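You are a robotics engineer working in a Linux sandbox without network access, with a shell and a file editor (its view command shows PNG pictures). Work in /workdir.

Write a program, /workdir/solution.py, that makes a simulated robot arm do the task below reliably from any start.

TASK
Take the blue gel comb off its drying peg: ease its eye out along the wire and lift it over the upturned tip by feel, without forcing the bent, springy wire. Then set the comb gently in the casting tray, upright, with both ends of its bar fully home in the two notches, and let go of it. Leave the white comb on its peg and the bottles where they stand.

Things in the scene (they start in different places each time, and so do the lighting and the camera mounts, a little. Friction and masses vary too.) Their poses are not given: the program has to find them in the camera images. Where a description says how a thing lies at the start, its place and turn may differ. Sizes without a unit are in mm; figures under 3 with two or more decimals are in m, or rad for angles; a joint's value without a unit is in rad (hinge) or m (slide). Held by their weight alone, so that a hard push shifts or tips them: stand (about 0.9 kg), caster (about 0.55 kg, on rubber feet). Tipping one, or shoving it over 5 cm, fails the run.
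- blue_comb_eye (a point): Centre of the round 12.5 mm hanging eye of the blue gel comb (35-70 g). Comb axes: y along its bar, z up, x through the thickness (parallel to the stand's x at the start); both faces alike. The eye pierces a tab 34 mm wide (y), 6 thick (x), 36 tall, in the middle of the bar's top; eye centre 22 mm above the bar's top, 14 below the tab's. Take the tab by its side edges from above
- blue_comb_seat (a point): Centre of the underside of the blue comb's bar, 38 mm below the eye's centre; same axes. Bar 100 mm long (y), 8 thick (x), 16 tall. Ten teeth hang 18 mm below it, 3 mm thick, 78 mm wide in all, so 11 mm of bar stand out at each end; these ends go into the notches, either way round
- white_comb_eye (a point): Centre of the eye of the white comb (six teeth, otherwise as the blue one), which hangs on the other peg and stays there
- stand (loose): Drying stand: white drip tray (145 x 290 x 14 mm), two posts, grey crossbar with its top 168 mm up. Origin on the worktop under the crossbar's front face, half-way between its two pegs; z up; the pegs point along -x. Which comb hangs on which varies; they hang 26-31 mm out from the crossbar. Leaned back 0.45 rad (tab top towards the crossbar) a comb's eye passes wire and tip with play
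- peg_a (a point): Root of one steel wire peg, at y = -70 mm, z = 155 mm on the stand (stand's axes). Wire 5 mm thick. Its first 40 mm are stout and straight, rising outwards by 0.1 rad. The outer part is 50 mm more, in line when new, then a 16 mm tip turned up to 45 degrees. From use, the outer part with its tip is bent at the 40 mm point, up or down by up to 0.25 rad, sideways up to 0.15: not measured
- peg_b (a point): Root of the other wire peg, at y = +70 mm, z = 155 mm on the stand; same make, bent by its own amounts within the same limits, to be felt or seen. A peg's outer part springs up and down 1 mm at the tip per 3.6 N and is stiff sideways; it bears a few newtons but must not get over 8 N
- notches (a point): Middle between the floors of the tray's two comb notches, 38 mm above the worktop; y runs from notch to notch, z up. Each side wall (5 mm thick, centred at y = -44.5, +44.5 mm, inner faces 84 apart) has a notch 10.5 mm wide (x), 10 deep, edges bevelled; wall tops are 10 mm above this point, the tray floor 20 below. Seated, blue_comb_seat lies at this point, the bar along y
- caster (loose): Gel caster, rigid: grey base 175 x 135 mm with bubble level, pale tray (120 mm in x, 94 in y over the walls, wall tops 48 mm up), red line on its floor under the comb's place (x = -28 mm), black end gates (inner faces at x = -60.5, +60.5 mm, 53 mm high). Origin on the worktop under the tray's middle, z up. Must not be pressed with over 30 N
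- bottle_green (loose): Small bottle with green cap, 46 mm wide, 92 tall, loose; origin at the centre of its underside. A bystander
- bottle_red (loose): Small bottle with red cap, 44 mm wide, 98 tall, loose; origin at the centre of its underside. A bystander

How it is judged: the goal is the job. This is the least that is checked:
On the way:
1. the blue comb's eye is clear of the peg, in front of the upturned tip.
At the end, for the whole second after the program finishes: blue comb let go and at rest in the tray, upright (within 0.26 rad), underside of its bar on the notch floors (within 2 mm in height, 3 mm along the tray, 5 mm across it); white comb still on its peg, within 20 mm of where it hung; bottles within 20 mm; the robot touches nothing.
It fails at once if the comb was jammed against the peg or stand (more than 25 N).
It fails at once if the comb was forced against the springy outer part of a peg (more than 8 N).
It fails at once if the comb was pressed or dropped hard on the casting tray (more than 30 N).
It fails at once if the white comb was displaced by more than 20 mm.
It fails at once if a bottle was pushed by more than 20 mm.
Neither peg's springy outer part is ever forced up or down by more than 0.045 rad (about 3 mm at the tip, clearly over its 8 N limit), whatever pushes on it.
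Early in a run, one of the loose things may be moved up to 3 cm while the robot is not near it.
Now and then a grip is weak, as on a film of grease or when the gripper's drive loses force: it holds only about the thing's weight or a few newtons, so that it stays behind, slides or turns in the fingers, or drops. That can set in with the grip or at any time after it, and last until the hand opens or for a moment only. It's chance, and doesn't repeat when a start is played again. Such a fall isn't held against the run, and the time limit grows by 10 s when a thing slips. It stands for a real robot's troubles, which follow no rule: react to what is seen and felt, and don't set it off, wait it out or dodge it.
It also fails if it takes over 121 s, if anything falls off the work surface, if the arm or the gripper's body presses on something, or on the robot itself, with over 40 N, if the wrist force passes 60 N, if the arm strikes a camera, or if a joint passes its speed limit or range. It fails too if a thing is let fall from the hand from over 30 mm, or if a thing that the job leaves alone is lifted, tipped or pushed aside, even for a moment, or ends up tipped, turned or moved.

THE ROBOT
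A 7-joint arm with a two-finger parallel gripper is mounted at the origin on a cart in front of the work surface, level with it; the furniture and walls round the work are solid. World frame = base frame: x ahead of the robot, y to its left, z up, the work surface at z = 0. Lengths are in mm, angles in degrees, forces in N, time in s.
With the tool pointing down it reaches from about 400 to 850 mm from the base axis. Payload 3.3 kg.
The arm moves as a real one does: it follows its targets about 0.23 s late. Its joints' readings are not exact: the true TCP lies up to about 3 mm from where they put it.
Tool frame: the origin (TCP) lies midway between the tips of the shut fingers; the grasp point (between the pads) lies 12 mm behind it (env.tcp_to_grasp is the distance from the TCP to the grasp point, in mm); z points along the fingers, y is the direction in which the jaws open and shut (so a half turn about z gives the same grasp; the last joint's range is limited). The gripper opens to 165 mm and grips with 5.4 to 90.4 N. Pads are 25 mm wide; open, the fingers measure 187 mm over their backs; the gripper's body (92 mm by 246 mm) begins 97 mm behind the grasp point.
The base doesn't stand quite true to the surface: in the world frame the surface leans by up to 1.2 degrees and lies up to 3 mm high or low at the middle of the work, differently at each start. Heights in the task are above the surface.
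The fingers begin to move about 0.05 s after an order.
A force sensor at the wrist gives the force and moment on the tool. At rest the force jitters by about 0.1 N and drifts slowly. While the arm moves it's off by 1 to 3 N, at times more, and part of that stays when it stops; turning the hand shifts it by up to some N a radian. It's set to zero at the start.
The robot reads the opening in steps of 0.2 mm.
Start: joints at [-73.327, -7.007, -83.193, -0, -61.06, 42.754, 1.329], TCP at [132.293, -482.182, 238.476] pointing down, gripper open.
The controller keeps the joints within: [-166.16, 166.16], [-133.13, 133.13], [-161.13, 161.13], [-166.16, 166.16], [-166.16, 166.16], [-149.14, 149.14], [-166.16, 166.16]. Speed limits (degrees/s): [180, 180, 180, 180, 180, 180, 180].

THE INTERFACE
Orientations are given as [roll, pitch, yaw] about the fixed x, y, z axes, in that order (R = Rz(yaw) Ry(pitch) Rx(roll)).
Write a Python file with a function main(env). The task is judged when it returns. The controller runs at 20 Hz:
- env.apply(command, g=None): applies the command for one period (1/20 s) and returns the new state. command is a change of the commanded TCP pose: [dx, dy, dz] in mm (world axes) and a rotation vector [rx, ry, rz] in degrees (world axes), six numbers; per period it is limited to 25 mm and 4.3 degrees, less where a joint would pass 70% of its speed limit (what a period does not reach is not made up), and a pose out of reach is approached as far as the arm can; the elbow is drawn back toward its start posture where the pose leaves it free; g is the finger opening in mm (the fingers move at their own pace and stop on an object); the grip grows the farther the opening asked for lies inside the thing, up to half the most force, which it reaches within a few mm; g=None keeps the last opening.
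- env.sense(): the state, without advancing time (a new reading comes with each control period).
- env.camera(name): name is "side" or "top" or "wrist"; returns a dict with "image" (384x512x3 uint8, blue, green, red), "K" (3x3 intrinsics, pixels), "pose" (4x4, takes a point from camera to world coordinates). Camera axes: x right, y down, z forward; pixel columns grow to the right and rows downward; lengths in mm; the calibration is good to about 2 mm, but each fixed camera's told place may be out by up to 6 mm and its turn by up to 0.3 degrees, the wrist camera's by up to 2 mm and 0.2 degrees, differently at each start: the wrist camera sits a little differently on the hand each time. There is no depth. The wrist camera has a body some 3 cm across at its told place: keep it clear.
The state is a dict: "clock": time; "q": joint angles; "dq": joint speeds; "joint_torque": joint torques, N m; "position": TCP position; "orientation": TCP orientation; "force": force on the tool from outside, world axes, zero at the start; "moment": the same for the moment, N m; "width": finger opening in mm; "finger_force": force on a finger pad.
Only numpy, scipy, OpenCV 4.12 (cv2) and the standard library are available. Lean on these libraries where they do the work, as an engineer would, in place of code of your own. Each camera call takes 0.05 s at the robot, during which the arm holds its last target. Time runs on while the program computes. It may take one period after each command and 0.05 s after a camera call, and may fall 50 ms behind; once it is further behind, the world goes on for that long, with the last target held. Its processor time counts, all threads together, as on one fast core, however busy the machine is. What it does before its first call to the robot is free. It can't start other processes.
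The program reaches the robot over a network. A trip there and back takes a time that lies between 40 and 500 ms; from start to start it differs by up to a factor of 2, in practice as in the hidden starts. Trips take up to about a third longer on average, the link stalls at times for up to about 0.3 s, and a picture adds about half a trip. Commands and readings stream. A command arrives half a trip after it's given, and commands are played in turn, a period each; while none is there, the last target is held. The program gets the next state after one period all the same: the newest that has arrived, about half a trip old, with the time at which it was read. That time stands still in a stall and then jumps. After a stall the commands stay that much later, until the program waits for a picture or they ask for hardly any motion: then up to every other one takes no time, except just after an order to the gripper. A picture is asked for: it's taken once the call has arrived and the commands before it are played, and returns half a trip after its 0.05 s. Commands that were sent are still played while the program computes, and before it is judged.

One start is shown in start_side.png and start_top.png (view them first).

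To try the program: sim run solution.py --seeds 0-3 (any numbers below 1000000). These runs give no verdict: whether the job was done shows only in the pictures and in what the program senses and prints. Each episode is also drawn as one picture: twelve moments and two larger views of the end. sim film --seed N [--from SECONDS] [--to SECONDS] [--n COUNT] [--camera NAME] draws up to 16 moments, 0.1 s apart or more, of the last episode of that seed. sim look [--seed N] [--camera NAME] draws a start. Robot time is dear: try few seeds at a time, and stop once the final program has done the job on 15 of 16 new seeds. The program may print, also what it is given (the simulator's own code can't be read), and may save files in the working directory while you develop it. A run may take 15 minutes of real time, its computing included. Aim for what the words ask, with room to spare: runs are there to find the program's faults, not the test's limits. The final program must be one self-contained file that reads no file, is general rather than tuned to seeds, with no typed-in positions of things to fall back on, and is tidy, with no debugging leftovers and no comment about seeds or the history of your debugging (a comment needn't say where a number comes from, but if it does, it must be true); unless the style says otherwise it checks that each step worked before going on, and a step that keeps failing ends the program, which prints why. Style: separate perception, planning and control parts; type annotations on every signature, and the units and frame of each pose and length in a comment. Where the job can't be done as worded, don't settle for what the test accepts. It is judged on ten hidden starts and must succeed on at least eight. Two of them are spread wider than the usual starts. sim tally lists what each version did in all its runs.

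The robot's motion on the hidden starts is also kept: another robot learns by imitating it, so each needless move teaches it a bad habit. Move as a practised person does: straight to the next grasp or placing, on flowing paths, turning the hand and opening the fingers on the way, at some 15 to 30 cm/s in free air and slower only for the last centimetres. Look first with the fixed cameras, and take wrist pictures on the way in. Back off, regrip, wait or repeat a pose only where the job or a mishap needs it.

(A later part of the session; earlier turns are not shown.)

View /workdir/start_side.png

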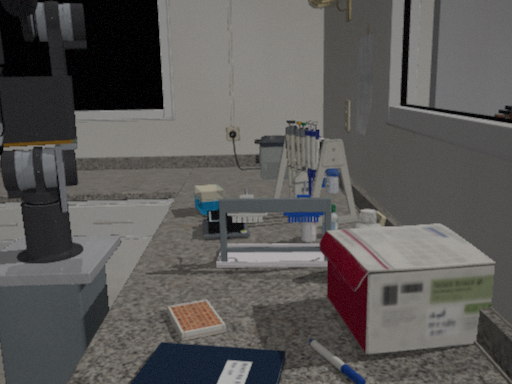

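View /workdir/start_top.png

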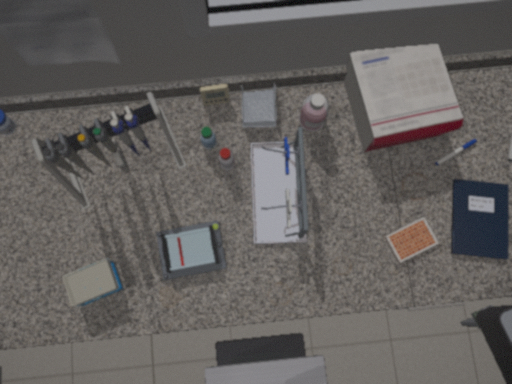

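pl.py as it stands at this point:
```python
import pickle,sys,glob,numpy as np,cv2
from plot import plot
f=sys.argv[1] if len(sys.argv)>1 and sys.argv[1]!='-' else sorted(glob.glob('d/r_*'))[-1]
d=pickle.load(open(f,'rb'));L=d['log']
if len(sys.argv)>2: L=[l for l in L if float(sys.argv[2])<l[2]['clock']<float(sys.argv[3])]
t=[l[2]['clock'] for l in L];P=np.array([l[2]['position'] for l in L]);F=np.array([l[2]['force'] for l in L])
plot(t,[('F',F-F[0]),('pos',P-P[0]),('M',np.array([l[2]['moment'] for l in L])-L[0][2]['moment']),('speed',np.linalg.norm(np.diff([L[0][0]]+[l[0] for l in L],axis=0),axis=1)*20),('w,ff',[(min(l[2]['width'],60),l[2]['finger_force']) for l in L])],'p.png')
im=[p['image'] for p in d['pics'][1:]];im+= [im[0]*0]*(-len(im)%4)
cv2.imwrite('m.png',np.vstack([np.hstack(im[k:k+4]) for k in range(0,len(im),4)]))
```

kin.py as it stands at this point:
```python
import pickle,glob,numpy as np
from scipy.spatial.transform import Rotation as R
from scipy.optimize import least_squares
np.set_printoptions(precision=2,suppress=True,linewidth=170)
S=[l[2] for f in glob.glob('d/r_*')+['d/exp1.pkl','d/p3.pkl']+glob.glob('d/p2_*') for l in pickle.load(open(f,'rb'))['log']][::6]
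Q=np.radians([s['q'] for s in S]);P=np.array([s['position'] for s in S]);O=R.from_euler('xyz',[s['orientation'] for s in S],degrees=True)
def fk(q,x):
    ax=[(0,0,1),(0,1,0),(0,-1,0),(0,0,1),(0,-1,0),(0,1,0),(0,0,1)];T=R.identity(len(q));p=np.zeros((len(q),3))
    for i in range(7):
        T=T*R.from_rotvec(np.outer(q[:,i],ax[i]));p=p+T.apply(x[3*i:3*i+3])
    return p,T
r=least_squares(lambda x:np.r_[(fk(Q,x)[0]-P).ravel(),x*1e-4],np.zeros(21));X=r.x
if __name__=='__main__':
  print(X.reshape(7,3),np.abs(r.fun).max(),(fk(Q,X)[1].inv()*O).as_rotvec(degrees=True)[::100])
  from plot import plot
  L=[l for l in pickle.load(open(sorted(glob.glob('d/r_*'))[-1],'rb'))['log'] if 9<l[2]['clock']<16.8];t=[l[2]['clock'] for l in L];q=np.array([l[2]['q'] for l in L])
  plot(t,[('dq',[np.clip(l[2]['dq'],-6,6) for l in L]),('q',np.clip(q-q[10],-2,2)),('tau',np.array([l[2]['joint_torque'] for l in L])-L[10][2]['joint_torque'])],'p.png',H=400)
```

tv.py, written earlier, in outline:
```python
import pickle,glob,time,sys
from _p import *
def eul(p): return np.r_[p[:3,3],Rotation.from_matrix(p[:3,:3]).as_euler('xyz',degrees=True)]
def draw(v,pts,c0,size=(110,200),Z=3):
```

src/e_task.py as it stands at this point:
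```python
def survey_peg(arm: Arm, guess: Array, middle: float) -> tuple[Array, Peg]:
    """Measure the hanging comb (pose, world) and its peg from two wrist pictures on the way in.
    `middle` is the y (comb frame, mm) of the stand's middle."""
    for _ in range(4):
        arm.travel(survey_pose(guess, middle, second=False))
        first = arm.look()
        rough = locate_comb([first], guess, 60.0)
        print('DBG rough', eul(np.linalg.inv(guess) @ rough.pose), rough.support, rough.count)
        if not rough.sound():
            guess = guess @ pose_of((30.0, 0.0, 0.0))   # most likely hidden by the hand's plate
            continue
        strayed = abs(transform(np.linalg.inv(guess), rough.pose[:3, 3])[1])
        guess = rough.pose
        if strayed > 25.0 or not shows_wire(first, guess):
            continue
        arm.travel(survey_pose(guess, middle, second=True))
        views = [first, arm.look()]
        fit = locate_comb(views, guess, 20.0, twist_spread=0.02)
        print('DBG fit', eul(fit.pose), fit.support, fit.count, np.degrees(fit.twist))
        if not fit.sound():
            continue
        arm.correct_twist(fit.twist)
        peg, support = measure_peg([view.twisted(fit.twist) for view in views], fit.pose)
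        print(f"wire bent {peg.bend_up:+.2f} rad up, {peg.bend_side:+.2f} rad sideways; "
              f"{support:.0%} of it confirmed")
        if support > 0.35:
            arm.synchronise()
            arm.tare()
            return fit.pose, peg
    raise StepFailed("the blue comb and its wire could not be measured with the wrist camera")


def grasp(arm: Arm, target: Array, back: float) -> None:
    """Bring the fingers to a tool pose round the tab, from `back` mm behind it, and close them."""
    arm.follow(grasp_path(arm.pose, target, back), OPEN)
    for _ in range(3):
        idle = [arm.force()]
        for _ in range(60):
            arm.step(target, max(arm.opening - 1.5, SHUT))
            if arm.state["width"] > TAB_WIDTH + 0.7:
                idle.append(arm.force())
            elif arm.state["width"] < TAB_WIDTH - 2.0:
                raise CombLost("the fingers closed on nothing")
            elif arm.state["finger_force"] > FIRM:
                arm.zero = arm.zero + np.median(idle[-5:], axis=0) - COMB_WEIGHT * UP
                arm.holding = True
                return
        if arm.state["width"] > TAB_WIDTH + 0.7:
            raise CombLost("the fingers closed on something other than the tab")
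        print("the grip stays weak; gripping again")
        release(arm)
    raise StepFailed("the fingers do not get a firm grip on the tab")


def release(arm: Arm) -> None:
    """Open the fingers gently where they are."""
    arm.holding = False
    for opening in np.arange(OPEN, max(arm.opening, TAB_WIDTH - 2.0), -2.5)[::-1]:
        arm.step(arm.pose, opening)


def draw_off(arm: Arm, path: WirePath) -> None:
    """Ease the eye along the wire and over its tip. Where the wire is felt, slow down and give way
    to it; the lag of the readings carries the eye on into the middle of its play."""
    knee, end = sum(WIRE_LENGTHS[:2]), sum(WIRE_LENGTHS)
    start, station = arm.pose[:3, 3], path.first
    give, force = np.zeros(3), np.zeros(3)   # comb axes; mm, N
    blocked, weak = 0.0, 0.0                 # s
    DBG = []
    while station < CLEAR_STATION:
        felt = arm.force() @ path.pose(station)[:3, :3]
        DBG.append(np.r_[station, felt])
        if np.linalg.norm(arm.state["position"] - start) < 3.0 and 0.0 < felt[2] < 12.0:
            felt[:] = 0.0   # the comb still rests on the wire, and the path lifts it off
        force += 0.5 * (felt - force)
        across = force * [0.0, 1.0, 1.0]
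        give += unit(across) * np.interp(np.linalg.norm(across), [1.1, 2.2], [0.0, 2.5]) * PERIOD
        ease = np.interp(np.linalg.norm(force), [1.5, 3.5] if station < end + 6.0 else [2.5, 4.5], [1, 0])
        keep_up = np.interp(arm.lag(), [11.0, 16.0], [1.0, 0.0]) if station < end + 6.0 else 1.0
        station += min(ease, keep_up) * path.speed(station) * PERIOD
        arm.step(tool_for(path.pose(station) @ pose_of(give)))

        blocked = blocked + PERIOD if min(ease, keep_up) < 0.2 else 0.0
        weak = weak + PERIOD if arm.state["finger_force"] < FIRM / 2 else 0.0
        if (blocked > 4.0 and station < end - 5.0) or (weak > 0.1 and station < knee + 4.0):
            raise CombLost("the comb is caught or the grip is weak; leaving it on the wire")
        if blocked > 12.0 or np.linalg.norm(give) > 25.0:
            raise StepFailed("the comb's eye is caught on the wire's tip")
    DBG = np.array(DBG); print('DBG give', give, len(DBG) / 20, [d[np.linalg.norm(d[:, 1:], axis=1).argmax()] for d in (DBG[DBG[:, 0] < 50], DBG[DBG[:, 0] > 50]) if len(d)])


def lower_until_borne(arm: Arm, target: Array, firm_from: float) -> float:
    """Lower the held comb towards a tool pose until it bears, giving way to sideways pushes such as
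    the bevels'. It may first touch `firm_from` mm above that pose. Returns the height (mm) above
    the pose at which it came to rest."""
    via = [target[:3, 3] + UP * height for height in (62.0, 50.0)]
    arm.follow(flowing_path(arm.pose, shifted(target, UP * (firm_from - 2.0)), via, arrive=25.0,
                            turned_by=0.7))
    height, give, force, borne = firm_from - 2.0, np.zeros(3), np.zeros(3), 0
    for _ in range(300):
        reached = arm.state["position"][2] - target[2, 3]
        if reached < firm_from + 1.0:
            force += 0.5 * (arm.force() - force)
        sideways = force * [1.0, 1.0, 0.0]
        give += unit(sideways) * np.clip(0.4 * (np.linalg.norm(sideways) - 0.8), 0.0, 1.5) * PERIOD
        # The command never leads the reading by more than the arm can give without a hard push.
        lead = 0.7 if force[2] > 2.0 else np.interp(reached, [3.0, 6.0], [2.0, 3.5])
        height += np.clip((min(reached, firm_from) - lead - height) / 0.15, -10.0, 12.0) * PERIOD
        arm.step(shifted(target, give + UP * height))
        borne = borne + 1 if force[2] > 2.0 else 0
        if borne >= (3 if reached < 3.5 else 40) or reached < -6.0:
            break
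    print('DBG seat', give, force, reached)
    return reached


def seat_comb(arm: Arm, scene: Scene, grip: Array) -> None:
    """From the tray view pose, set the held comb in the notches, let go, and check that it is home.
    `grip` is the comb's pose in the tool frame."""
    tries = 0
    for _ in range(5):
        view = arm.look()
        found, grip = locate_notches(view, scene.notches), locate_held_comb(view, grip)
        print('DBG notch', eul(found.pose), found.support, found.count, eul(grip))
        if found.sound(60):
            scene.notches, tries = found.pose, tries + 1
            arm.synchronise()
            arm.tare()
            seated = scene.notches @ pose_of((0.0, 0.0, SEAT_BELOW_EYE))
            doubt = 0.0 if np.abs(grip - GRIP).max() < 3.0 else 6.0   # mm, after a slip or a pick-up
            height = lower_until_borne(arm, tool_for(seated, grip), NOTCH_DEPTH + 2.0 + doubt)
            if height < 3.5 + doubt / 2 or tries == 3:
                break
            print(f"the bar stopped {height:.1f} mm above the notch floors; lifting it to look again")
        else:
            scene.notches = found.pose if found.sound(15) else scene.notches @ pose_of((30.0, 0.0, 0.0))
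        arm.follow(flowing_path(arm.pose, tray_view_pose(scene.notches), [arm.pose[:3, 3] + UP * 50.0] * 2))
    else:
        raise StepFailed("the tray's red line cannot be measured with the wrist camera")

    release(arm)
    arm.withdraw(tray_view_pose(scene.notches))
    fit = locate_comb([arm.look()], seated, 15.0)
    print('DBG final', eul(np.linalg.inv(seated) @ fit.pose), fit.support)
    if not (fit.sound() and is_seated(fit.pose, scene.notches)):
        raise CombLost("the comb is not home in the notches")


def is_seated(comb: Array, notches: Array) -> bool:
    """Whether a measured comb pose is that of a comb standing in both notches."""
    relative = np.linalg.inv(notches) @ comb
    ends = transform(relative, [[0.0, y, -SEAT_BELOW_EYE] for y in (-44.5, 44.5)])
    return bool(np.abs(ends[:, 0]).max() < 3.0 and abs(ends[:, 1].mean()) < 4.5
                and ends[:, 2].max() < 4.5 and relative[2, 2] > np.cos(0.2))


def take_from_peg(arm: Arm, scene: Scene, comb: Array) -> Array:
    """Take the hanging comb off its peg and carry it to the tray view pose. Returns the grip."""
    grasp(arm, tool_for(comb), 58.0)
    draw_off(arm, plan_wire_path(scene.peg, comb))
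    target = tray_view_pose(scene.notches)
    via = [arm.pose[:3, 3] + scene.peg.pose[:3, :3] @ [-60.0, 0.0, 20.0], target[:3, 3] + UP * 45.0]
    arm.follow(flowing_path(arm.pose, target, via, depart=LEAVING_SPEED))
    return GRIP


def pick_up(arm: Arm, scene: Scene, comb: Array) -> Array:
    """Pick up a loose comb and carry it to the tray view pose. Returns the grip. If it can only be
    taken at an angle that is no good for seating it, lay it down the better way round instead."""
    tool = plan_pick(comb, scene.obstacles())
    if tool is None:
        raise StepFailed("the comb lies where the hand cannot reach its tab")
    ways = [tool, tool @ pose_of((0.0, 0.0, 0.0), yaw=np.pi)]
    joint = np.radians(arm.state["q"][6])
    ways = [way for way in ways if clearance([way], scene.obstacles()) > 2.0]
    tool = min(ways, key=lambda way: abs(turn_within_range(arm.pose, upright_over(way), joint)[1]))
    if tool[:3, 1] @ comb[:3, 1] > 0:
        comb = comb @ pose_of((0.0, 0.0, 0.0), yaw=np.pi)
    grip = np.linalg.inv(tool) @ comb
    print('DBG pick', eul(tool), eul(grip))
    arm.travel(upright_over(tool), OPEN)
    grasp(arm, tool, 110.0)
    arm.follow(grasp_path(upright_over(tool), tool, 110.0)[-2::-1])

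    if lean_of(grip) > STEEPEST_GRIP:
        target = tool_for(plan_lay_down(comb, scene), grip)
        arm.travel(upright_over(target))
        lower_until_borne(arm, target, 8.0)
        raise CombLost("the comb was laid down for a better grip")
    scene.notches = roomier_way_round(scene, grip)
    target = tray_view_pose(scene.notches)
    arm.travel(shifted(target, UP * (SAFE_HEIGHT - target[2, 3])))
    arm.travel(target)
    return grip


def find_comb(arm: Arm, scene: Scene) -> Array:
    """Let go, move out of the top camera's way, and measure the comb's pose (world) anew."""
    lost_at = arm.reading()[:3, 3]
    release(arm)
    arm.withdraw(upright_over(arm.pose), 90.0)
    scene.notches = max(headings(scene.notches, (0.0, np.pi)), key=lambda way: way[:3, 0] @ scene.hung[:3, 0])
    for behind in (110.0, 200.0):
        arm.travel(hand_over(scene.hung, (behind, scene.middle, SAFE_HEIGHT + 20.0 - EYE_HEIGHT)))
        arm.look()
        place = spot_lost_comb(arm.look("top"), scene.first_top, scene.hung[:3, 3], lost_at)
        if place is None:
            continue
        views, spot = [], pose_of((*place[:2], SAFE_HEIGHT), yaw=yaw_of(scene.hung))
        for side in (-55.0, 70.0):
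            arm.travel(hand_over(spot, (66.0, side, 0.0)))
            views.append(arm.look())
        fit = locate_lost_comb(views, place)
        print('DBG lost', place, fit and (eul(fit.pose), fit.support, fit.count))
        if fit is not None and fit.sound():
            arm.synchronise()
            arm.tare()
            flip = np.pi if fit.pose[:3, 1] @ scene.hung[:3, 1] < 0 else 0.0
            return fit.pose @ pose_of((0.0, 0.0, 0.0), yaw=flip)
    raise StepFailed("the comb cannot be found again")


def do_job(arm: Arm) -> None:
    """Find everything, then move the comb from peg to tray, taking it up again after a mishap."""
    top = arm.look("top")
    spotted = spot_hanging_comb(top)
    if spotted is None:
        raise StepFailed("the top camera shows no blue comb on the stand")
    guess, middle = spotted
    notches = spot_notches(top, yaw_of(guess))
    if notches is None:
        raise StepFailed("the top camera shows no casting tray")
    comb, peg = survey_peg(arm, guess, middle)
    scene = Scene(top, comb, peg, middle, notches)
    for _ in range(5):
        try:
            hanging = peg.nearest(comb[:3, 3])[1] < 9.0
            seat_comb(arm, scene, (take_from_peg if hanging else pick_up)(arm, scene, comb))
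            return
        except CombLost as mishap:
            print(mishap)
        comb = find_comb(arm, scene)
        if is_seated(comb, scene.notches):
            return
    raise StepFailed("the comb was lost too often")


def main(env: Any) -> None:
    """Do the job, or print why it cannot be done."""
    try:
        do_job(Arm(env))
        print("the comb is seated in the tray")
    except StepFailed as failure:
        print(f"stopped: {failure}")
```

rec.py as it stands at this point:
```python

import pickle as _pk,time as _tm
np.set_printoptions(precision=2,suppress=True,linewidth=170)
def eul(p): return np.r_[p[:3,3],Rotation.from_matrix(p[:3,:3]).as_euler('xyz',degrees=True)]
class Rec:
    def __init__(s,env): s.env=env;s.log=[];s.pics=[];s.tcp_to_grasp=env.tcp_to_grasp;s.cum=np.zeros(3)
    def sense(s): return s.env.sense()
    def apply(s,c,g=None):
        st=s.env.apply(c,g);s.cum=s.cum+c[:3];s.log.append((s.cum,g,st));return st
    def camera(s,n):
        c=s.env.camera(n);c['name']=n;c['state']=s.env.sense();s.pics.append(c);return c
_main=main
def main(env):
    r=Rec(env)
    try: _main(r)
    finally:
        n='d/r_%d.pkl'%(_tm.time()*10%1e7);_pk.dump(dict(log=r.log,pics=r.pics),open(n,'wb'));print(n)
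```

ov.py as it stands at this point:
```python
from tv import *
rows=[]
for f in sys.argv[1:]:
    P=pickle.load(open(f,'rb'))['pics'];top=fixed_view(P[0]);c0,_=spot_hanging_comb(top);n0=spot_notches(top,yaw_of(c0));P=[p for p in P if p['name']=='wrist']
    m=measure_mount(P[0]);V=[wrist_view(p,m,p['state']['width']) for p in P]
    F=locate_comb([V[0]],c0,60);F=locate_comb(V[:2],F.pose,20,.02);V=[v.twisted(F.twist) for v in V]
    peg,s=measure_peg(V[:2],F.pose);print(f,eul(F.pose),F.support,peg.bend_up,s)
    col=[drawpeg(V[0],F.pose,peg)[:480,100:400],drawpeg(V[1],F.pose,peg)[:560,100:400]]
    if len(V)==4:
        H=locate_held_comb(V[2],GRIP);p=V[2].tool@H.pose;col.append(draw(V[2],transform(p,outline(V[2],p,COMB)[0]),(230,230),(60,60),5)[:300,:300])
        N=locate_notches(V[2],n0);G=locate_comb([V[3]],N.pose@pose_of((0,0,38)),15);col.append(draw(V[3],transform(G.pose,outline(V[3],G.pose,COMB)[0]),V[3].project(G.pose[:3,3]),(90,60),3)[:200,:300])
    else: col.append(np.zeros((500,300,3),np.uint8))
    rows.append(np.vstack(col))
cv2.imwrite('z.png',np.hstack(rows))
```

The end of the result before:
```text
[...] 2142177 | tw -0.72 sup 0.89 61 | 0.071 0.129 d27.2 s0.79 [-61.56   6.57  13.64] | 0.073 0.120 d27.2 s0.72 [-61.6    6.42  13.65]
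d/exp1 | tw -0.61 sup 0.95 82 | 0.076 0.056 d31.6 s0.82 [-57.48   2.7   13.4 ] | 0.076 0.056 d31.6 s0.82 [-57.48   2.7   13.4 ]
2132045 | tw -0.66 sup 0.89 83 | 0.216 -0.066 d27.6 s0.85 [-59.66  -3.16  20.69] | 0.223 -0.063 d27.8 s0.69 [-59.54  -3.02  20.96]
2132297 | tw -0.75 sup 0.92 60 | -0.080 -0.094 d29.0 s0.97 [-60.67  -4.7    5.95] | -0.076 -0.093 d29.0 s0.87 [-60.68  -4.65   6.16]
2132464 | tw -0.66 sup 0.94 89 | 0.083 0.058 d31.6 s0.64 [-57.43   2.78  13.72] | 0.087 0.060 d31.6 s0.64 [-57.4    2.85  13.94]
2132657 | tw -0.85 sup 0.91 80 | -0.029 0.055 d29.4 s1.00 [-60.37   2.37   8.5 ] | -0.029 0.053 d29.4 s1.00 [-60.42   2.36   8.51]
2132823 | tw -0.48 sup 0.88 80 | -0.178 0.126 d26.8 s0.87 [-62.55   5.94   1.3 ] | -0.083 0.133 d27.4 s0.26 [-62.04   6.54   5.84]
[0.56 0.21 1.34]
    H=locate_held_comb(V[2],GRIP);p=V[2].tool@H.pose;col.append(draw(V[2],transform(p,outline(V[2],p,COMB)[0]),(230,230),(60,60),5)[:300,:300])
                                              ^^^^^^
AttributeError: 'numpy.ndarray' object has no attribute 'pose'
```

```bash
cd /workdir; sed -i 's/p=V\[2\].tool@H.pose/p=V[2].tool@H/' ov.py; python3 - <<'E'
s=open('src/e_task.py').read()
s=s.replace("    for _ in range(4):\n        arm.travel(survey_pose(guess, middle, second=False))","    doubts = 0\n    for _ in range(5):\n        aside = pose_of((0.0, 12.0 * doubts * np.sign(-middle), 0.0))   # for another background\n        arm.travel(survey_pose(guess @ aside, middle, second=False))")
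s=s.replace("arm.travel(survey_pose(guess, middle, second=True))","arm.travel(survey_pose(guess @ aside, middle, second=True))")
s=s.replace('''        if support > 0.35:
            arm.synchronise()
            arm.tare()
            return fit.pose, peg
''','''        if support > 0.45 - 0.1 * doubts:
            arm.synchronise()
            arm.tare()
            return fit.pose, peg
        doubts += 1
''').replace("np.sign(-middle)","np.sign(middle)")
open('src/e_task.py','w').write(s)
s=open('rec.py').read()
s=s.replace("        st=s.env.apply(c,g);","""        if g is not None: s.g=g
        if FAULT and s.n is None:
            st=s.env.sense()
            if st['finger_force']>30 and s.c0 is None: s.c0=s.cum.copy()
            if s.c0 is not None and (np.linalg.norm(s.cum-s.c0)>FAULT[0] if FAULT[0]>0 else len(s.pics)>=4): s.n=FAULT[2];print('FAULT',st['clock'])
        if s.n is not None and s.n>=0:
            g=FAULT[1] if s.n>0 else s.g;s.n-=1
        st=s.env.apply(c,g);""").replace("s.cum=np.zeros(3)","s.cum=np.zeros(3);s.n=None;s.c0=None")
open('rec.py','w').write(s)
E
cat > mk.sh <<'E'
(cat src/[a-e]_*.py; echo "FAULT=${1:-None}"; cat rec.py) > dev.py
E
mkdir -p d/old; mv d/r_* d/old; sh mk.sh; sim run dev.py --seeds 31-32 | grep -v picture; sh mk.sh '(130,38,8)'; sim run dev.py --seeds 33
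```

```text
seed 31: ran (29.03 s, 0.61 s of it while the program computed)
  peaks (forces smoothed over 0.04 s; joint_speed as a share of its limit): {'wrist_N': 10.03, 'joint_speed': 0.34}
  printed:
    DBG rough [ 3.53 -2.77 -5.73  0.8   0.38 -0.08] 0.9545454545454546 84
    DBG fit [ 526.91 -182.34  152.      1.88    3.27  -90.12] 0.8711340206185567 77 -0.882200770092429
    wire bent +0.12 rad up, +0.11 rad sideways; 74% of it confirmed
    DBG give [0. 0. 0.] 7.25 [array([40.21,  0.93,  0.17,  2.13]), array([109.48,   0.89,  -0.74,   0.33])]
    DBG notch [426.01 138.55  36.93   0.     0.   -75.27] 1.0 76 [ -0.89   0.03 -12.99 180.    -0.02  -0.  ]
    DBG seat [-0.  0.  0.] [-0.71  0.44  3.24] 1.2265734045602557
    DBG final [ 0.51  0.47 -1.82  0.16 -0.13 -0.  ] 1.0
    the comb is seated in the tray
    d/r_2149946.pkl
seed 32: ran (28.76 s, 0.51 s of it while the program computed)
  peaks (forces smoothed over 0.04 s; joint_speed as a share of its limit): {'wrist_N': 7.88, 'joint_speed': 0.27}
  printed:
    DBG rough [ 9.67  3.63 -3.75 -0.19 -0.18 -0.43] 0.9456521739130435 87
    DBG fit [492.58 -78.49 153.1    1.08   2.91 -99.57] 0.8536585365853658 61 -0.43320543495103075
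    wire bent -0.15 rad up, -0.10 rad sideways; 97% of it confirmed
    DBG give [0. 0. 0.] 6.9 [array([31.11,  0.12, -0.26,  2.58]), array([72.38,  1.54, -0.25, -0.23])]
    DBG notch [472.9  248.99  38.29  -0.    -0.   -85.14] 1.0 75 [  0.17   0.52 -13.01 180.     0.43   0.03]
    DBG seat [-0.  0.  0.] [-0.79  0.15  3.17] -0.3049663340082134
    DBG final [-0.94 -0.22 -1.64  0.23 -0.44  0.29] 1.0
    the comb is seated in the tray
    d/r_2149960.pkl
2 run
seed 33: ran (48.28 s, 1.66 s of it while the program computed)
  peaks (forces smoothed over 0.04 s; joint_speed as a share of its limit): {'wrist_N': 27.34, 'joint_speed': 0.37}
  printed:
    DBG rough [ 1.07  5.39 -2.98 -1.45 -0.41 -0.53] 0.9777777777777777 88
    DBG fit [ 428.38 -208.43  155.21   -0.31    2.53  -96.63] 0.9381443298969072 84 -0.8902467449545621
    wire bent +0.05 rad up, -0.07 rad sideways; 92% of it confirmed
    DBG give [0. 0. 0.] 6.6 [array([42.74,  1.46,  0.63,  5.06]), array([66.72,  1.03, -0.45,  0.68])]
    FAULT 16.5583
    DBG notch [448.7  139.24  39.02  -0.     0.   -93.92] 1.0 77 [  0.   0. -13. 180.   0.   0.]
    the comb slipped out of the fingers
    DBG lost [ 329.85 -152.28   38.  ] (array([ 355.03, -166.89,   21.45,    1.06,   71.42,  -26.54]), 0.9079754601226994, 70)
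    DBG pick [ 343.14 -160.67   17.19 -179.66   -3.58  -27.56] [  13.66    0.     -3.42 -180.    -75.     -0.  ]
    the comb slipped out of the fingers
    DBG lost [ 328.27 -163.09   38.  ] (array([ 355.45, -173.97,   20.16,   -0.66,   72.04,  -21.93]), 0.9090909090909091, 44)
    stopped: the arm does not reach the pose it was sent to
    d/r_2150673.pkl
seed 33 drawn, picture: /workdir/pics/film_32_33.png
1 run
```

```bash
cd /workdir; python3 pl.py d/r_2150673.pkl 9 50
```

View /workdir/m.png

View /workdir/p.png

View /workdir/pics/film_32_33.png

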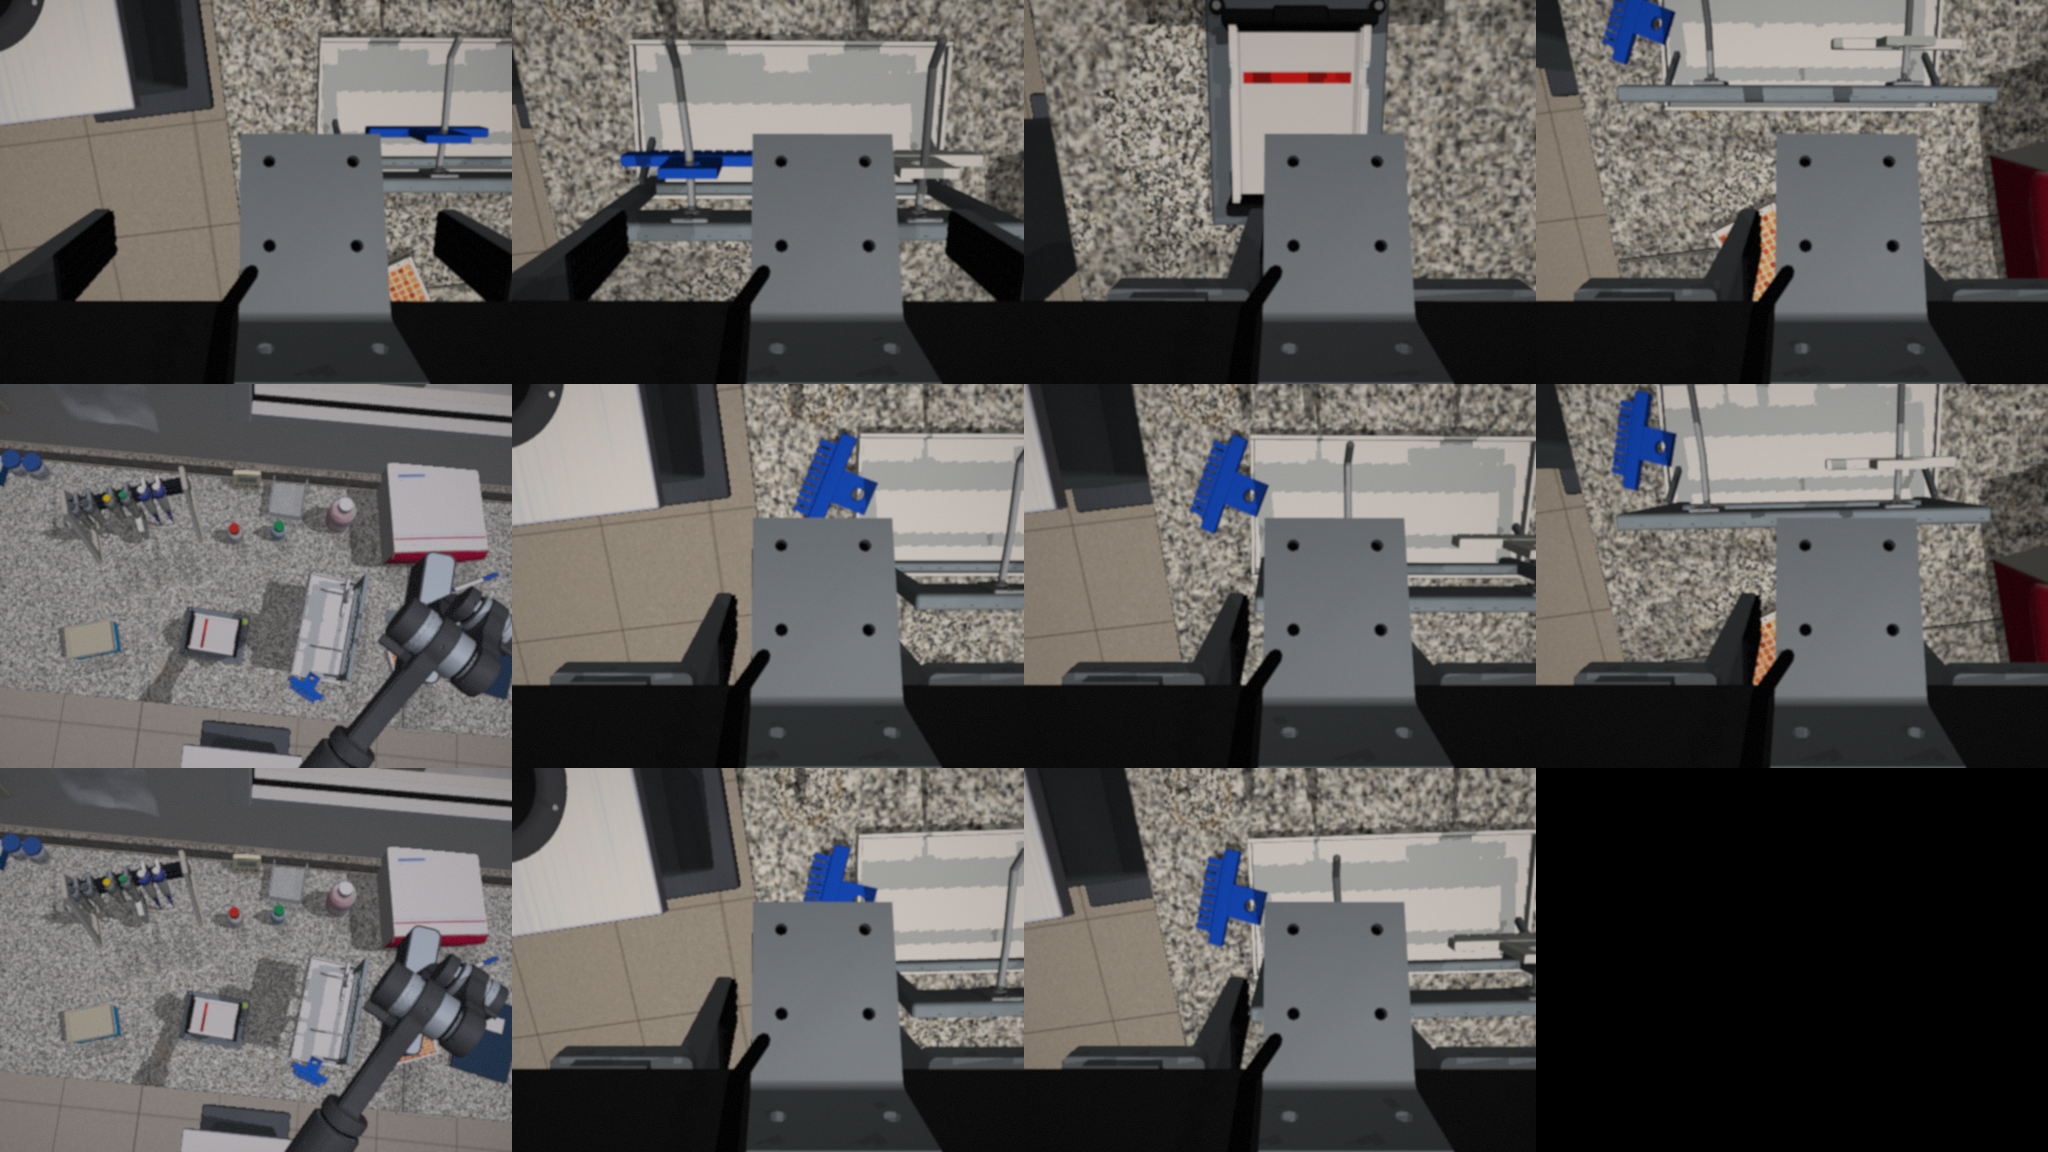

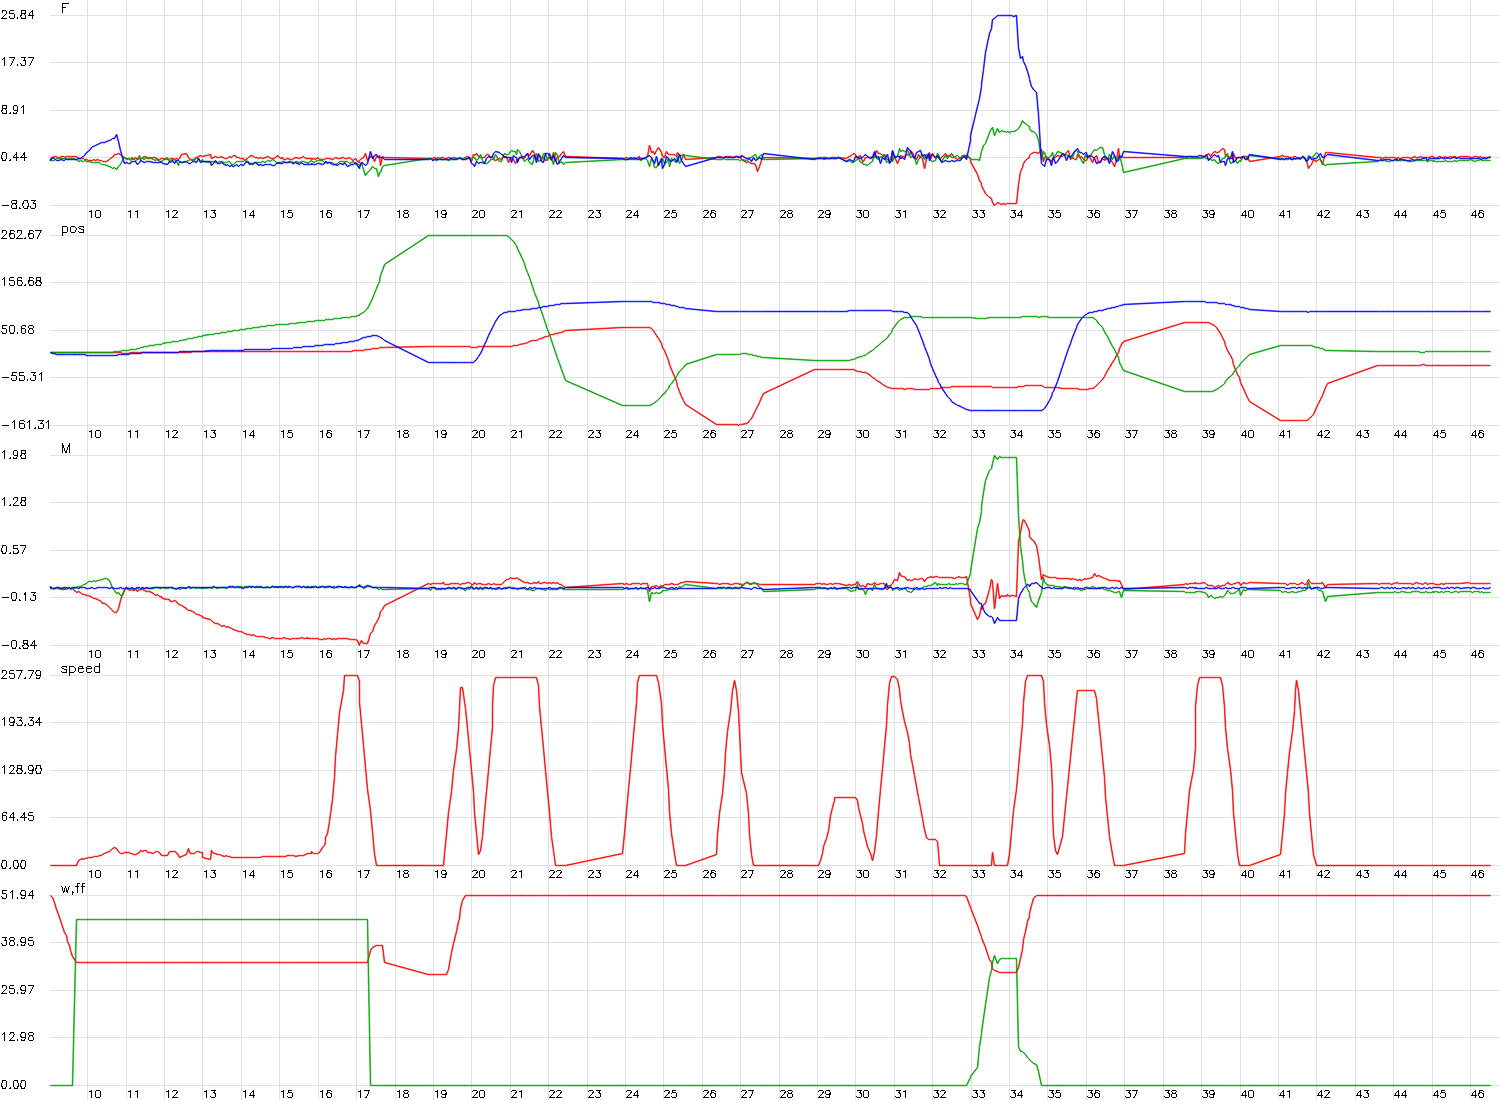

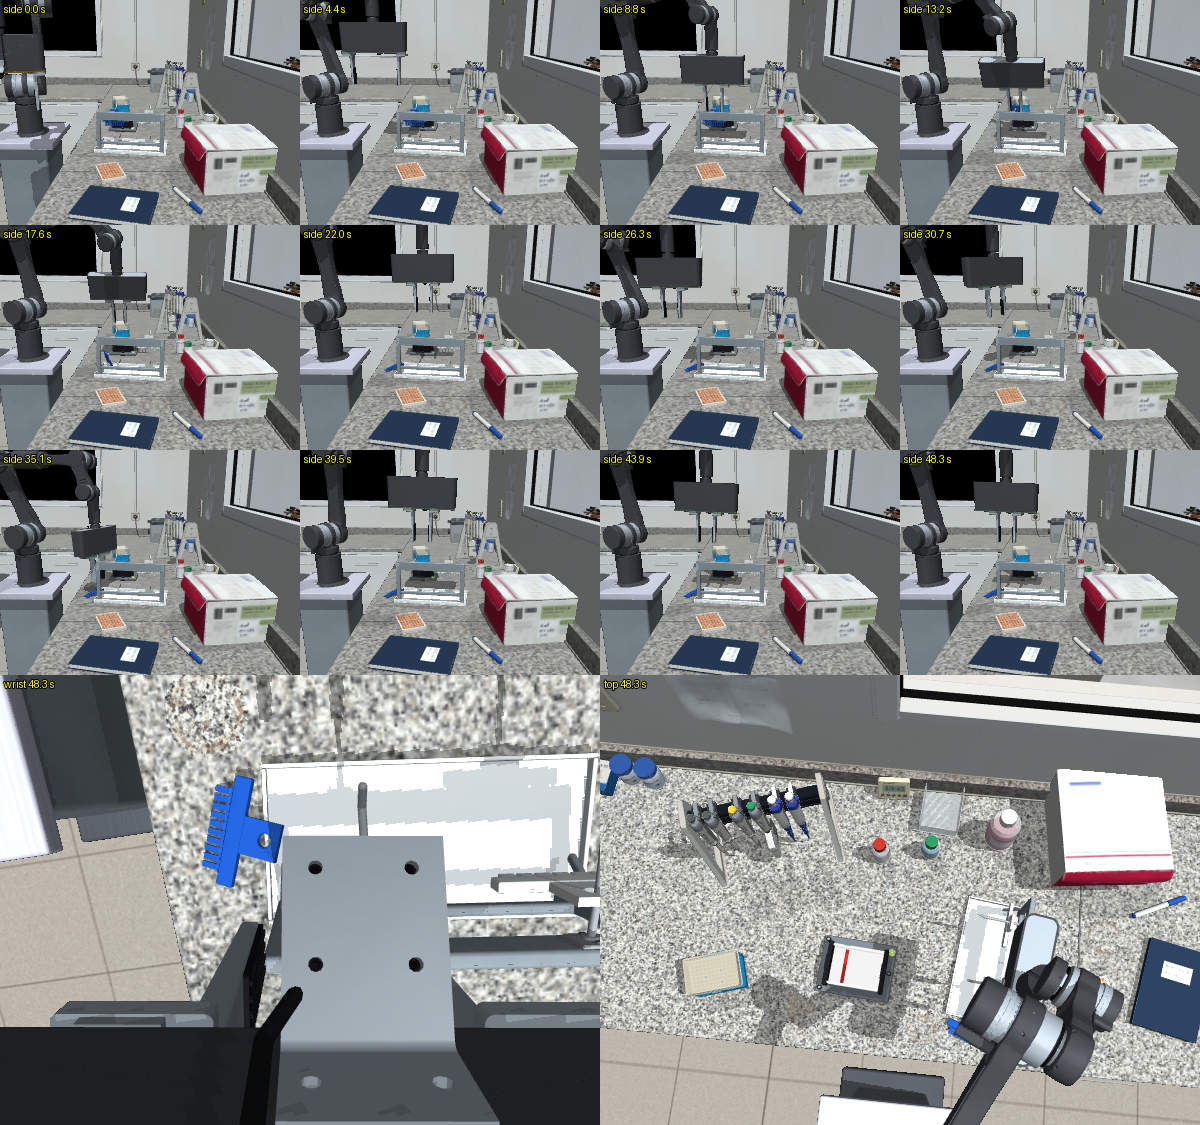

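```bash
cd /workdir; python3 -c "
import pickle,glob,numpy as np
np.set_printoptions(precision=1,suppress=True,linewidth=170)
d=pickle.load(open('d/r_2150673.pkl','rb'));L=d['log']
for l in L[300::12]: s=l[2];print(round(s['clock'],1),s['position'],s['position']-l[0]-[132.3,-482.2,238.5],s['orientation'],s['q'],s['force'],round(s['width'],1))
"; sim film --seed 33 --from 31.5 --to 35 --n 6 --camera side
```

```text
17.4 [436.9 -97.7 185. ] [  -5.6 -151.3   57. ] [179.3  24.2 -93.9] [ -34.2   -5.6  -90.7   21.3  -64.1   43.  -116.3] [ 0.6 -2.9  1. ] 36.9
19.0 [442.5  53.7 125. ] [-0.  -0.1 -0. ] [-180.    -0.   -94.9] [   8.4  -14.3 -101.5   -0.   -61.3   31.4  -76.7] [ 0.3 -1.  -0.3] 30.1
19.6 [442.7  53.8 124.9] [  0.2   0.1 -34.9] [-180.    -0.   -94.8] [   8.4  -14.3 -101.5   -0.   -61.3   31.4  -76.7] [ 0.2 -0.8 -0.2] 44.6
20.2 [442.1  53.7 146. ] [ -0.6   0.9 -94.1] [179.9  -0.  -94.8] [  8.4 -14.5 -99.4  -0.  -61.9  33.3 -76.7] [ 0.3 -0.1 -0.8] 51.9
20.8 [443.1  53.8 235.2] [-11.6 108.  -10.8] [-179.8    0.   -94.8] [  8.4 -14.7 -89.7  -0.  -64.4  40.4 -76.8] [ 0.1 -0.7  0.6] 51.9
21.4 [450.1 -17.5 243.6] [-21.7 187.9 -10.9] [179.8  -0.  -95.2] [ -0.7 -13.7 -87.9  -0.  -64.4  41.5 -85.6] [ 0.6 -1.2  0.4] 51.9
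22.0 [ 467.3 -168.6  252.2] [-17.7 154.4  -8.9] [179.8  -0.  -96.3] [ -18.5   -7.1  -81.7   -0.   -61.8   43.8 -102.1] [0.4 0.1 0.5] 51.9
24.1 [ 485.3 -325.9  261.3] [10.3 -5.4  1. ] [-180.    -0.   -97.5] [ -32.7    5.1  -69.6   -0.   -56.7   48.6 -115.2] [ 0.3 -0.9 -0.4] 51.9
24.7 [ 482.2 -324.6  260.9] [128.4 -67.7  12.5] [-179.6   -0.2  -97.5] [ -32.8    4.3  -70.5    0.   -56.9   47.9 -115.3] [ 1.4 -0.8  0.1] 51.9
25.3 [ 375.4 -268.5  252.4] [107.7 -56.8  12.4] [-179.9   -0.1  -97.5] [ -34.1  -12.4  -86.     0.   -63.7   42.5 -116.6] [ 1.  -1.4 -0.1] 51.9
26.6 [ 267.8 -211.6  240. ] [-24.8   2.9  -0. ] [-180.    -0.   -97.5] [ -36.4  -29.5  -99.     0.   -71.3   39.2 -118.9] [ 0.3 -1.1  0.2] 51.9
27.2 [ 277.3 -212.6  239. ] [-113.9   13.3   -1. ] [179.9   0.  -97.6] [ -35.6  -28.3  -98.4    0.   -70.7   39.3 -118. ] [-0.5 -0.7 -0.2] 51.9
29.1 [ 391.9 -225.9  240.1] [ 0.6 -0.7  0. ] [-180.    -0.   -97.5] [ -28.5  -13.7  -88.4   -0.   -63.9   41.3 -111. ] [ 0.3 -0.9 -0.1] 51.9
29.6 [ 391.9 -226.   240.1] [ 27.9 -34.    0.1] [-180.    -0.   -97.5] [ -28.5  -13.7  -88.4   -0.   -63.9   41.3 -111. ] [ 0.3 -0.7  0. ] 51.9
30.3 [ 381.6 -211.1  241.1] [ 44.8 -52.4   1.1] [-179.6   -0.3  -80.7] [ -27.4  -16.4  -90.4   -0.   -65.1   40.5 -126.8] [ 0.4 -2.1  0.3] 51.9
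30.9 [ 349.8 -162.7  241.3] [13.  -4.5 73.1] [179.6  -0.3 -40. ] [ -22.6  -22.9  -94.6   -0.5  -69.5   38.6 -162.8] [ 0.5 -0.5 -0.5] 51.9
31.5 [ 347.4 -128.4  214.7] [  6.1  31.6 165.4] [178.2  -0.8 -30.7] [ -15.8  -23.5  -97.    -2.   -76.7   29.5 -165.7] [ 0.4 -0.6 -0.1] 51.9
32.1 [ 349.5 -130.5   88.1] [ 6.4 30.3 70.1] [178.6  -3.8 -30.1] [ -15.6  -26.4 -113.7   -2.3  -71.9   17.4 -165.5] [0.4 0.  0.3] 51.9
32.7 [ 353.3 -130.7   29. ] [10.1 30.1 11.9] [178.7  -4.1 -30.3] [ -15.4  -24.3 -119.2   -2.4  -68.4   13.1 -164.8] [ 0.3 -0.6 -0.5] 51.9
33.3 [ 352.7 -132.9   18.4] [ 9.5 27.9  1.3] [178.4  -4.1 -30.5] [ -15.4  -23.7 -120.1   -2.6  -67.8   12.4 -164.4] [-4.6  0.4 13. ] 40.4
33.9 [ 352.4 -130.5   18.4] [ 9.2 30.3  0.4] [178.5  -3.9 -30.5] [ -15.2  -23.7 -120.1   -2.5  -67.8   12.5 -164.3] [-7.8  3.9 25.4] 30.8
34.5 [ 355.6 -128.7   18.4] [ 16.8  30.2 -84.8] [178.8  -4.2 -30.2] [ -15.1  -23.7 -120.1   -2.3  -67.7   12.3 -164.6] [ 0.5  4.8 14.2] 46.1
35.1 [ 351.3 -130.    58.4] [  15.   28. -175.] [178.5  -3.3 -30.3] [ -15.4  -24.7 -116.    -2.3  -70.3   15.7 -165. ] [ 0.   0.2 -0.5] 51.9
35.7 [ 348.4 -130.1  203.6] [-23.3  67.8 -41.4] [178.2  -1.4 -30.7] [ -15.8  -23.9  -98.6   -2.2  -76.6   27.9 -165.7] [0.1 0.5 1.4] 51.9
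36.3 [ 360.4 -142.6  241.1] [-103.4  159.1  -17. ] [178.1  -0.4 -36.7] [ -17.3  -19.6  -91.1   -2.   -77.2   31.6 -161.3] [-0.5  0.9 -1. ] 51.9
36.9 [ 446.6 -239.   253.8] [-38.7  86.9  -7.4] [178.2  -0.6 -75.9] [ -25.3   -2.6  -76.2   -1.6  -69.2   38.3 -129.8] [ 0.5 -1.7  0.1] 51.9
39.1 [ 496.1 -296.   261. ] [86.  -5.7  7.1] [178.2  -0.5 -99.4] [ -28.7    7.3  -66.3   -1.1  -62.7   45.3 -109.6] [ 0.5 -0.6  0.2] 51.9
39.7 [ 435.  -267.2  255.6] [152.7 -37.1  14. ] [178.1  -0.5 -99.4] [ -29.2   -2.4  -76.4   -1.1  -65.5   42.1 -110.1] [ 0.5  0.1 -0.1] 51.9
41.0 [ 277.1 -192.5  239.3] [10.2 30.  -0.6] [178.2  -0.5 -99.4] [ -31.1  -27.5  -97.3   -1.2  -74.5   37.2 -112.1] [ 0.5 -0.9 -0.3] 51.9
41.6 [ 277.1 -192.6  239.6] [-88.4  41.3  -0.4] [178.2  -0.5 -99.4] [ -31.1  -27.5  -97.3   -1.2  -74.4   37.4 -112.1] [ 0.5 -0.6  0.1] 51.9
42.3 [ 360.6 -203.9  239.5] [-29.6  33.   -0.5] [178.3  -0.6 -99.5] [ -26.5  -16.9  -90.3   -1.1  -68.8   39.2 -107.4] [ 1.3 -1.9  0.5] 51.9
44.1 [ 400.9 -206.8  239.5] [10.7 30.  -0.4] [178.2  -0.5 -99.4] [ -24.7  -11.6  -86.5   -1.   -65.9   40.9 -105.6] [ 0.3 -1.2 -0.4] 51.9
44.8 [ 401.7 -207.2  240. ] [11.4 29.7  0. ] [178.2  -0.5 -99.4] [ -24.7  -11.6  -86.5   -1.   -65.6   41.2 -105.6] [ 0.4 -1.2 -0.2] 51.9
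45.3 [ 401.  -206.8  239.6] [10.7 30.  -0.4] [178.2  -0.5 -99.4] [ -24.7  -11.8  -86.7   -1.   -65.3   41.5 -105.6] [ 0.6 -1.2 -0.2] 51.9
45.9 [ 400.9 -206.8  239.5] [10.7 30.  -0.4] [178.2  -0.5 -99.4] [ -24.7  -11.9  -86.8   -1.   -65.    41.7 -105.6] [ 0.5 -1.3 -0.1] 51.9
46.5 [ 400.9 -206.8  239.5] [10.7 30.  -0.4] [178.2  -0.5 -99.4] [ -24.7  -12.   -86.9   -1.   -64.8   41.8 -105.6] [ 0.5 -1.2 -0.1] 51.9
picture: /workdir/pics/part_1_33.png
```

```bash
cd /workdir; cat > ik.py <<'E'
from kin import *
from tv import *
q0=np.radians([-73.327,-7.007,-83.193,0,-61.06,42.754,1.329])
def ik(T,q):
    W=np.array([0,1,1,0,1,1,0])*.3
    def f(q):
        p,Rr=fk(q[None],X);return np.r_[p[0]-T[:3,3],(Rr[0].inv()*R.from_matrix(T[:3,:3])).as_rotvec()*300,(q-q0)*W]
    r=least_squares(f,q);return r.x,np.abs(r.fun[:6]).max()
def est(T):
    w=transform(T,[0,0,-375.]);return np.degrees((np.arctan2(w[1],w[0])-yaw_of(T)+np.pi)%(2*np.pi)-np.pi)
if __name__=='__main__':
  for x,y,yaw in ((428,-208,-97),(384,-246,-79),(350,-290,-69),(700,-30,-110),(720,-290,-70)):
    c=pose_of((x,y,154),yaw=np.radians(yaw));q=np.radians([-30,-10,-90,0,-60,40,-120])
    for nm,T in (('v1',survey_pose(c,70 if x<500 else -70,False)),('v2',survey_pose(c,70 if x<500 else -70,True)),('grasp',tool_for(c)),('lean.45',tool_for(c@pose_of((-62,0,12),pitch=.45))),('lean.7',tool_for(c@pose_of((-62,0,22),pitch=.7)))):
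        q,e=ik(T,q);print(x,y,nm,np.degrees(q),round(e,2),round(est(T)))
  print('picks')
  for p in ((450,0),(600,50)):
   for yaw in range(0,360,45):
    T=pose_of((*p,10),pitch=.78,yaw=np.radians(yaw))@HAND_DOWN;q=np.radians([0,-10,-100,0,-60,20,est(T)]);q,e=ik(T,q);print(p,yaw,np.degrees(q),round(e,2),round(est(T)))
E
python3 ik.py
```

```text
428 -208 v1 [ -36.21  -24.04  -91.8     0.    -69.72   42.52 -119.21] 0.0 -121
428 -208 v2 [ -25.2    -2.11  -83.5     0.    -58.04   40.57 -108.2 ] 0.0 -109
428 -208 grasp [ -24.52  -10.25  -96.61    0.    -59.54   34.11 -107.52] 0.0 -109
428 -208 lean.45 [ -39.98   -2.6   -91.83   22.13  -62.46   41.94 -120.  ] 0.0 -119
428 -208 lean.7 [ -48.57    5.66  -88.18   31.33  -64.     48.04 -126.36] 0.0 -126
384 -246 v1 [ -47.81  -19.6   -88.89    0.    -67.58   43.12 -148.81] 0.0 -150
384 -246 v2 [ -29.05   -5.36  -86.41    0.    -59.29   39.66 -130.05] 0.0 -131
384 -246 grasp [ -31.19  -13.18  -98.97    0.    -60.67   33.54 -132.19] 0.0 -134
384 -246 lean.45 [ -42.73   -0.02  -88.79   16.08  -64.88   46.83 -140.46] 0.0 -141
384 -246 lean.7 [ -48.5    11.11  -81.36   22.53  -65.97   55.47 -143.54] 0.0 -146
350 -290 v1 [ -55.43  -14.28  -85.07    0.    -65.14   44.07 -166.43] 0.0 -168
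350 -290 v2 [ -34.21   -6.65  -87.53    0.    -59.79   39.33 -145.21] 0.0 -147
350 -290 grasp [ -38.18  -13.4   -99.15    0.    -60.76   33.5  -149.18] 0.0 -151
350 -290 lean.45 [ -45.9     2.27  -86.32   10.85  -65.51   49.46 -154.37] 0.0 -156
350 -290 lean.7 [ -49.63   14.57  -77.04   15.29  -66.31   59.57 -155.85] 0.0 -159
700 -30 v1 [ -2.78  10.66 -62.73  -0.   -54.06  52.55 -72.78] 0.0 -74
700 -30 v2 [ -5.05  32.26 -46.16  -0.   -42.84  58.74 -75.05] 0.0 -76
700 -30 grasp [ -1.5   21.99 -64.04  -0.   -47.89  46.08 -71.5 ] 0.0 -72
700 -30 lean.45 [-13.05  18.78 -70.57  25.6  -47.62  39.95 -83.45] 0.0 -80
700 -30 lean.7 [-21.68  18.93 -75.25  40.12 -48.86  39.02 -93.98] 0.0 -87
720 -290 v1 [ -26.77   30.69  -40.46   -0.    -42.63   66.22 -136.77] 0.0 -138
720 -290 v2 [ -18.85   47.39  -27.32   -0.    -31.46   73.83 -128.85] 0.0 -130
720 -290 grasp [ -21.08   33.53  -50.     -0.    -42.56   53.91 -131.08] 0.0 -132
720 -290 lean.45 [ -28.03   46.36  -34.54   19.14  -40.38   77.12 -131.89] 0.0 -137
720 -290 lean.7 [ -31.9    58.74  -21.62   30.71  -32.38   96.52 -128.6 ] 0.0 -140
picks
(450, 0) 0 [   0.82   37.44  -67.81    0.67  -57.32   62.12 -179.09] 0.0 -180
(450, 0) 45 [ 20.39  30.85 -78.62 -18.34 -57.92  53.54 155.05] 0.0 151
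(450, 0) 90 [  38.27   11.8  -105.34  -33.59  -57.41   36.21  135.57] 0.0 120
(450, 0) 135 [  51.38  -22.01 -139.    -46.25  -58.9    16.45  113.75] 0.0 80
(450, 0) 180 [  10.04  -65.65 -154.67   -9.63  -68.2   -21.05   13.76] 0.0 0
(450, 0) 225 [ -49.54  -22.36 -135.73   46.1   -59.46   17.19 -109.87] 0.0 -80
(450, 0) 270 [ -36.69   11.48 -103.09   34.48  -57.75   37.22 -132.95] 0.0 -120
(450, 0) 315 [ -18.79   30.64  -77.43   19.61  -58.1    54.19 -153.02] 0.0 -151
(600, 50) 0 [   3.72   58.51  -37.42    3.35  -43.58   85.08 -175.26] 0.0 -177
(600, 50) 45 [ 19.88  51.68 -48.93 -20.1  -47.86  71.81 151.3 ] 0.0 152
(600, 50) 90 [ 33.58  31.25 -80.8  -36.05 -51.49  43.87 129.14] 0.0 118
(600, 50) 135 [  39.53    2.25 -118.77  -50.62  -46.82   18.11  109.64] 0.0 75
(600, 50) 180 [  16.12  -26.96 -140.85  -27.42  -35.1   -10.01   36.78] 0.0 8
(600, 50) 225 [ -27.88   -5.14 -122.58   51.45  -45.71   13.54  -99.26] 0.0 -63
(600, 50) 270 [ -25.12   25.42  -86.33   39.56  -51.43   39.36 -122.75] 0.0 -110
(600, 50) 315 [ -12.32   48.    -53.     25.1   -49.61   66.83 -143.7 ] 0.0 -145
```

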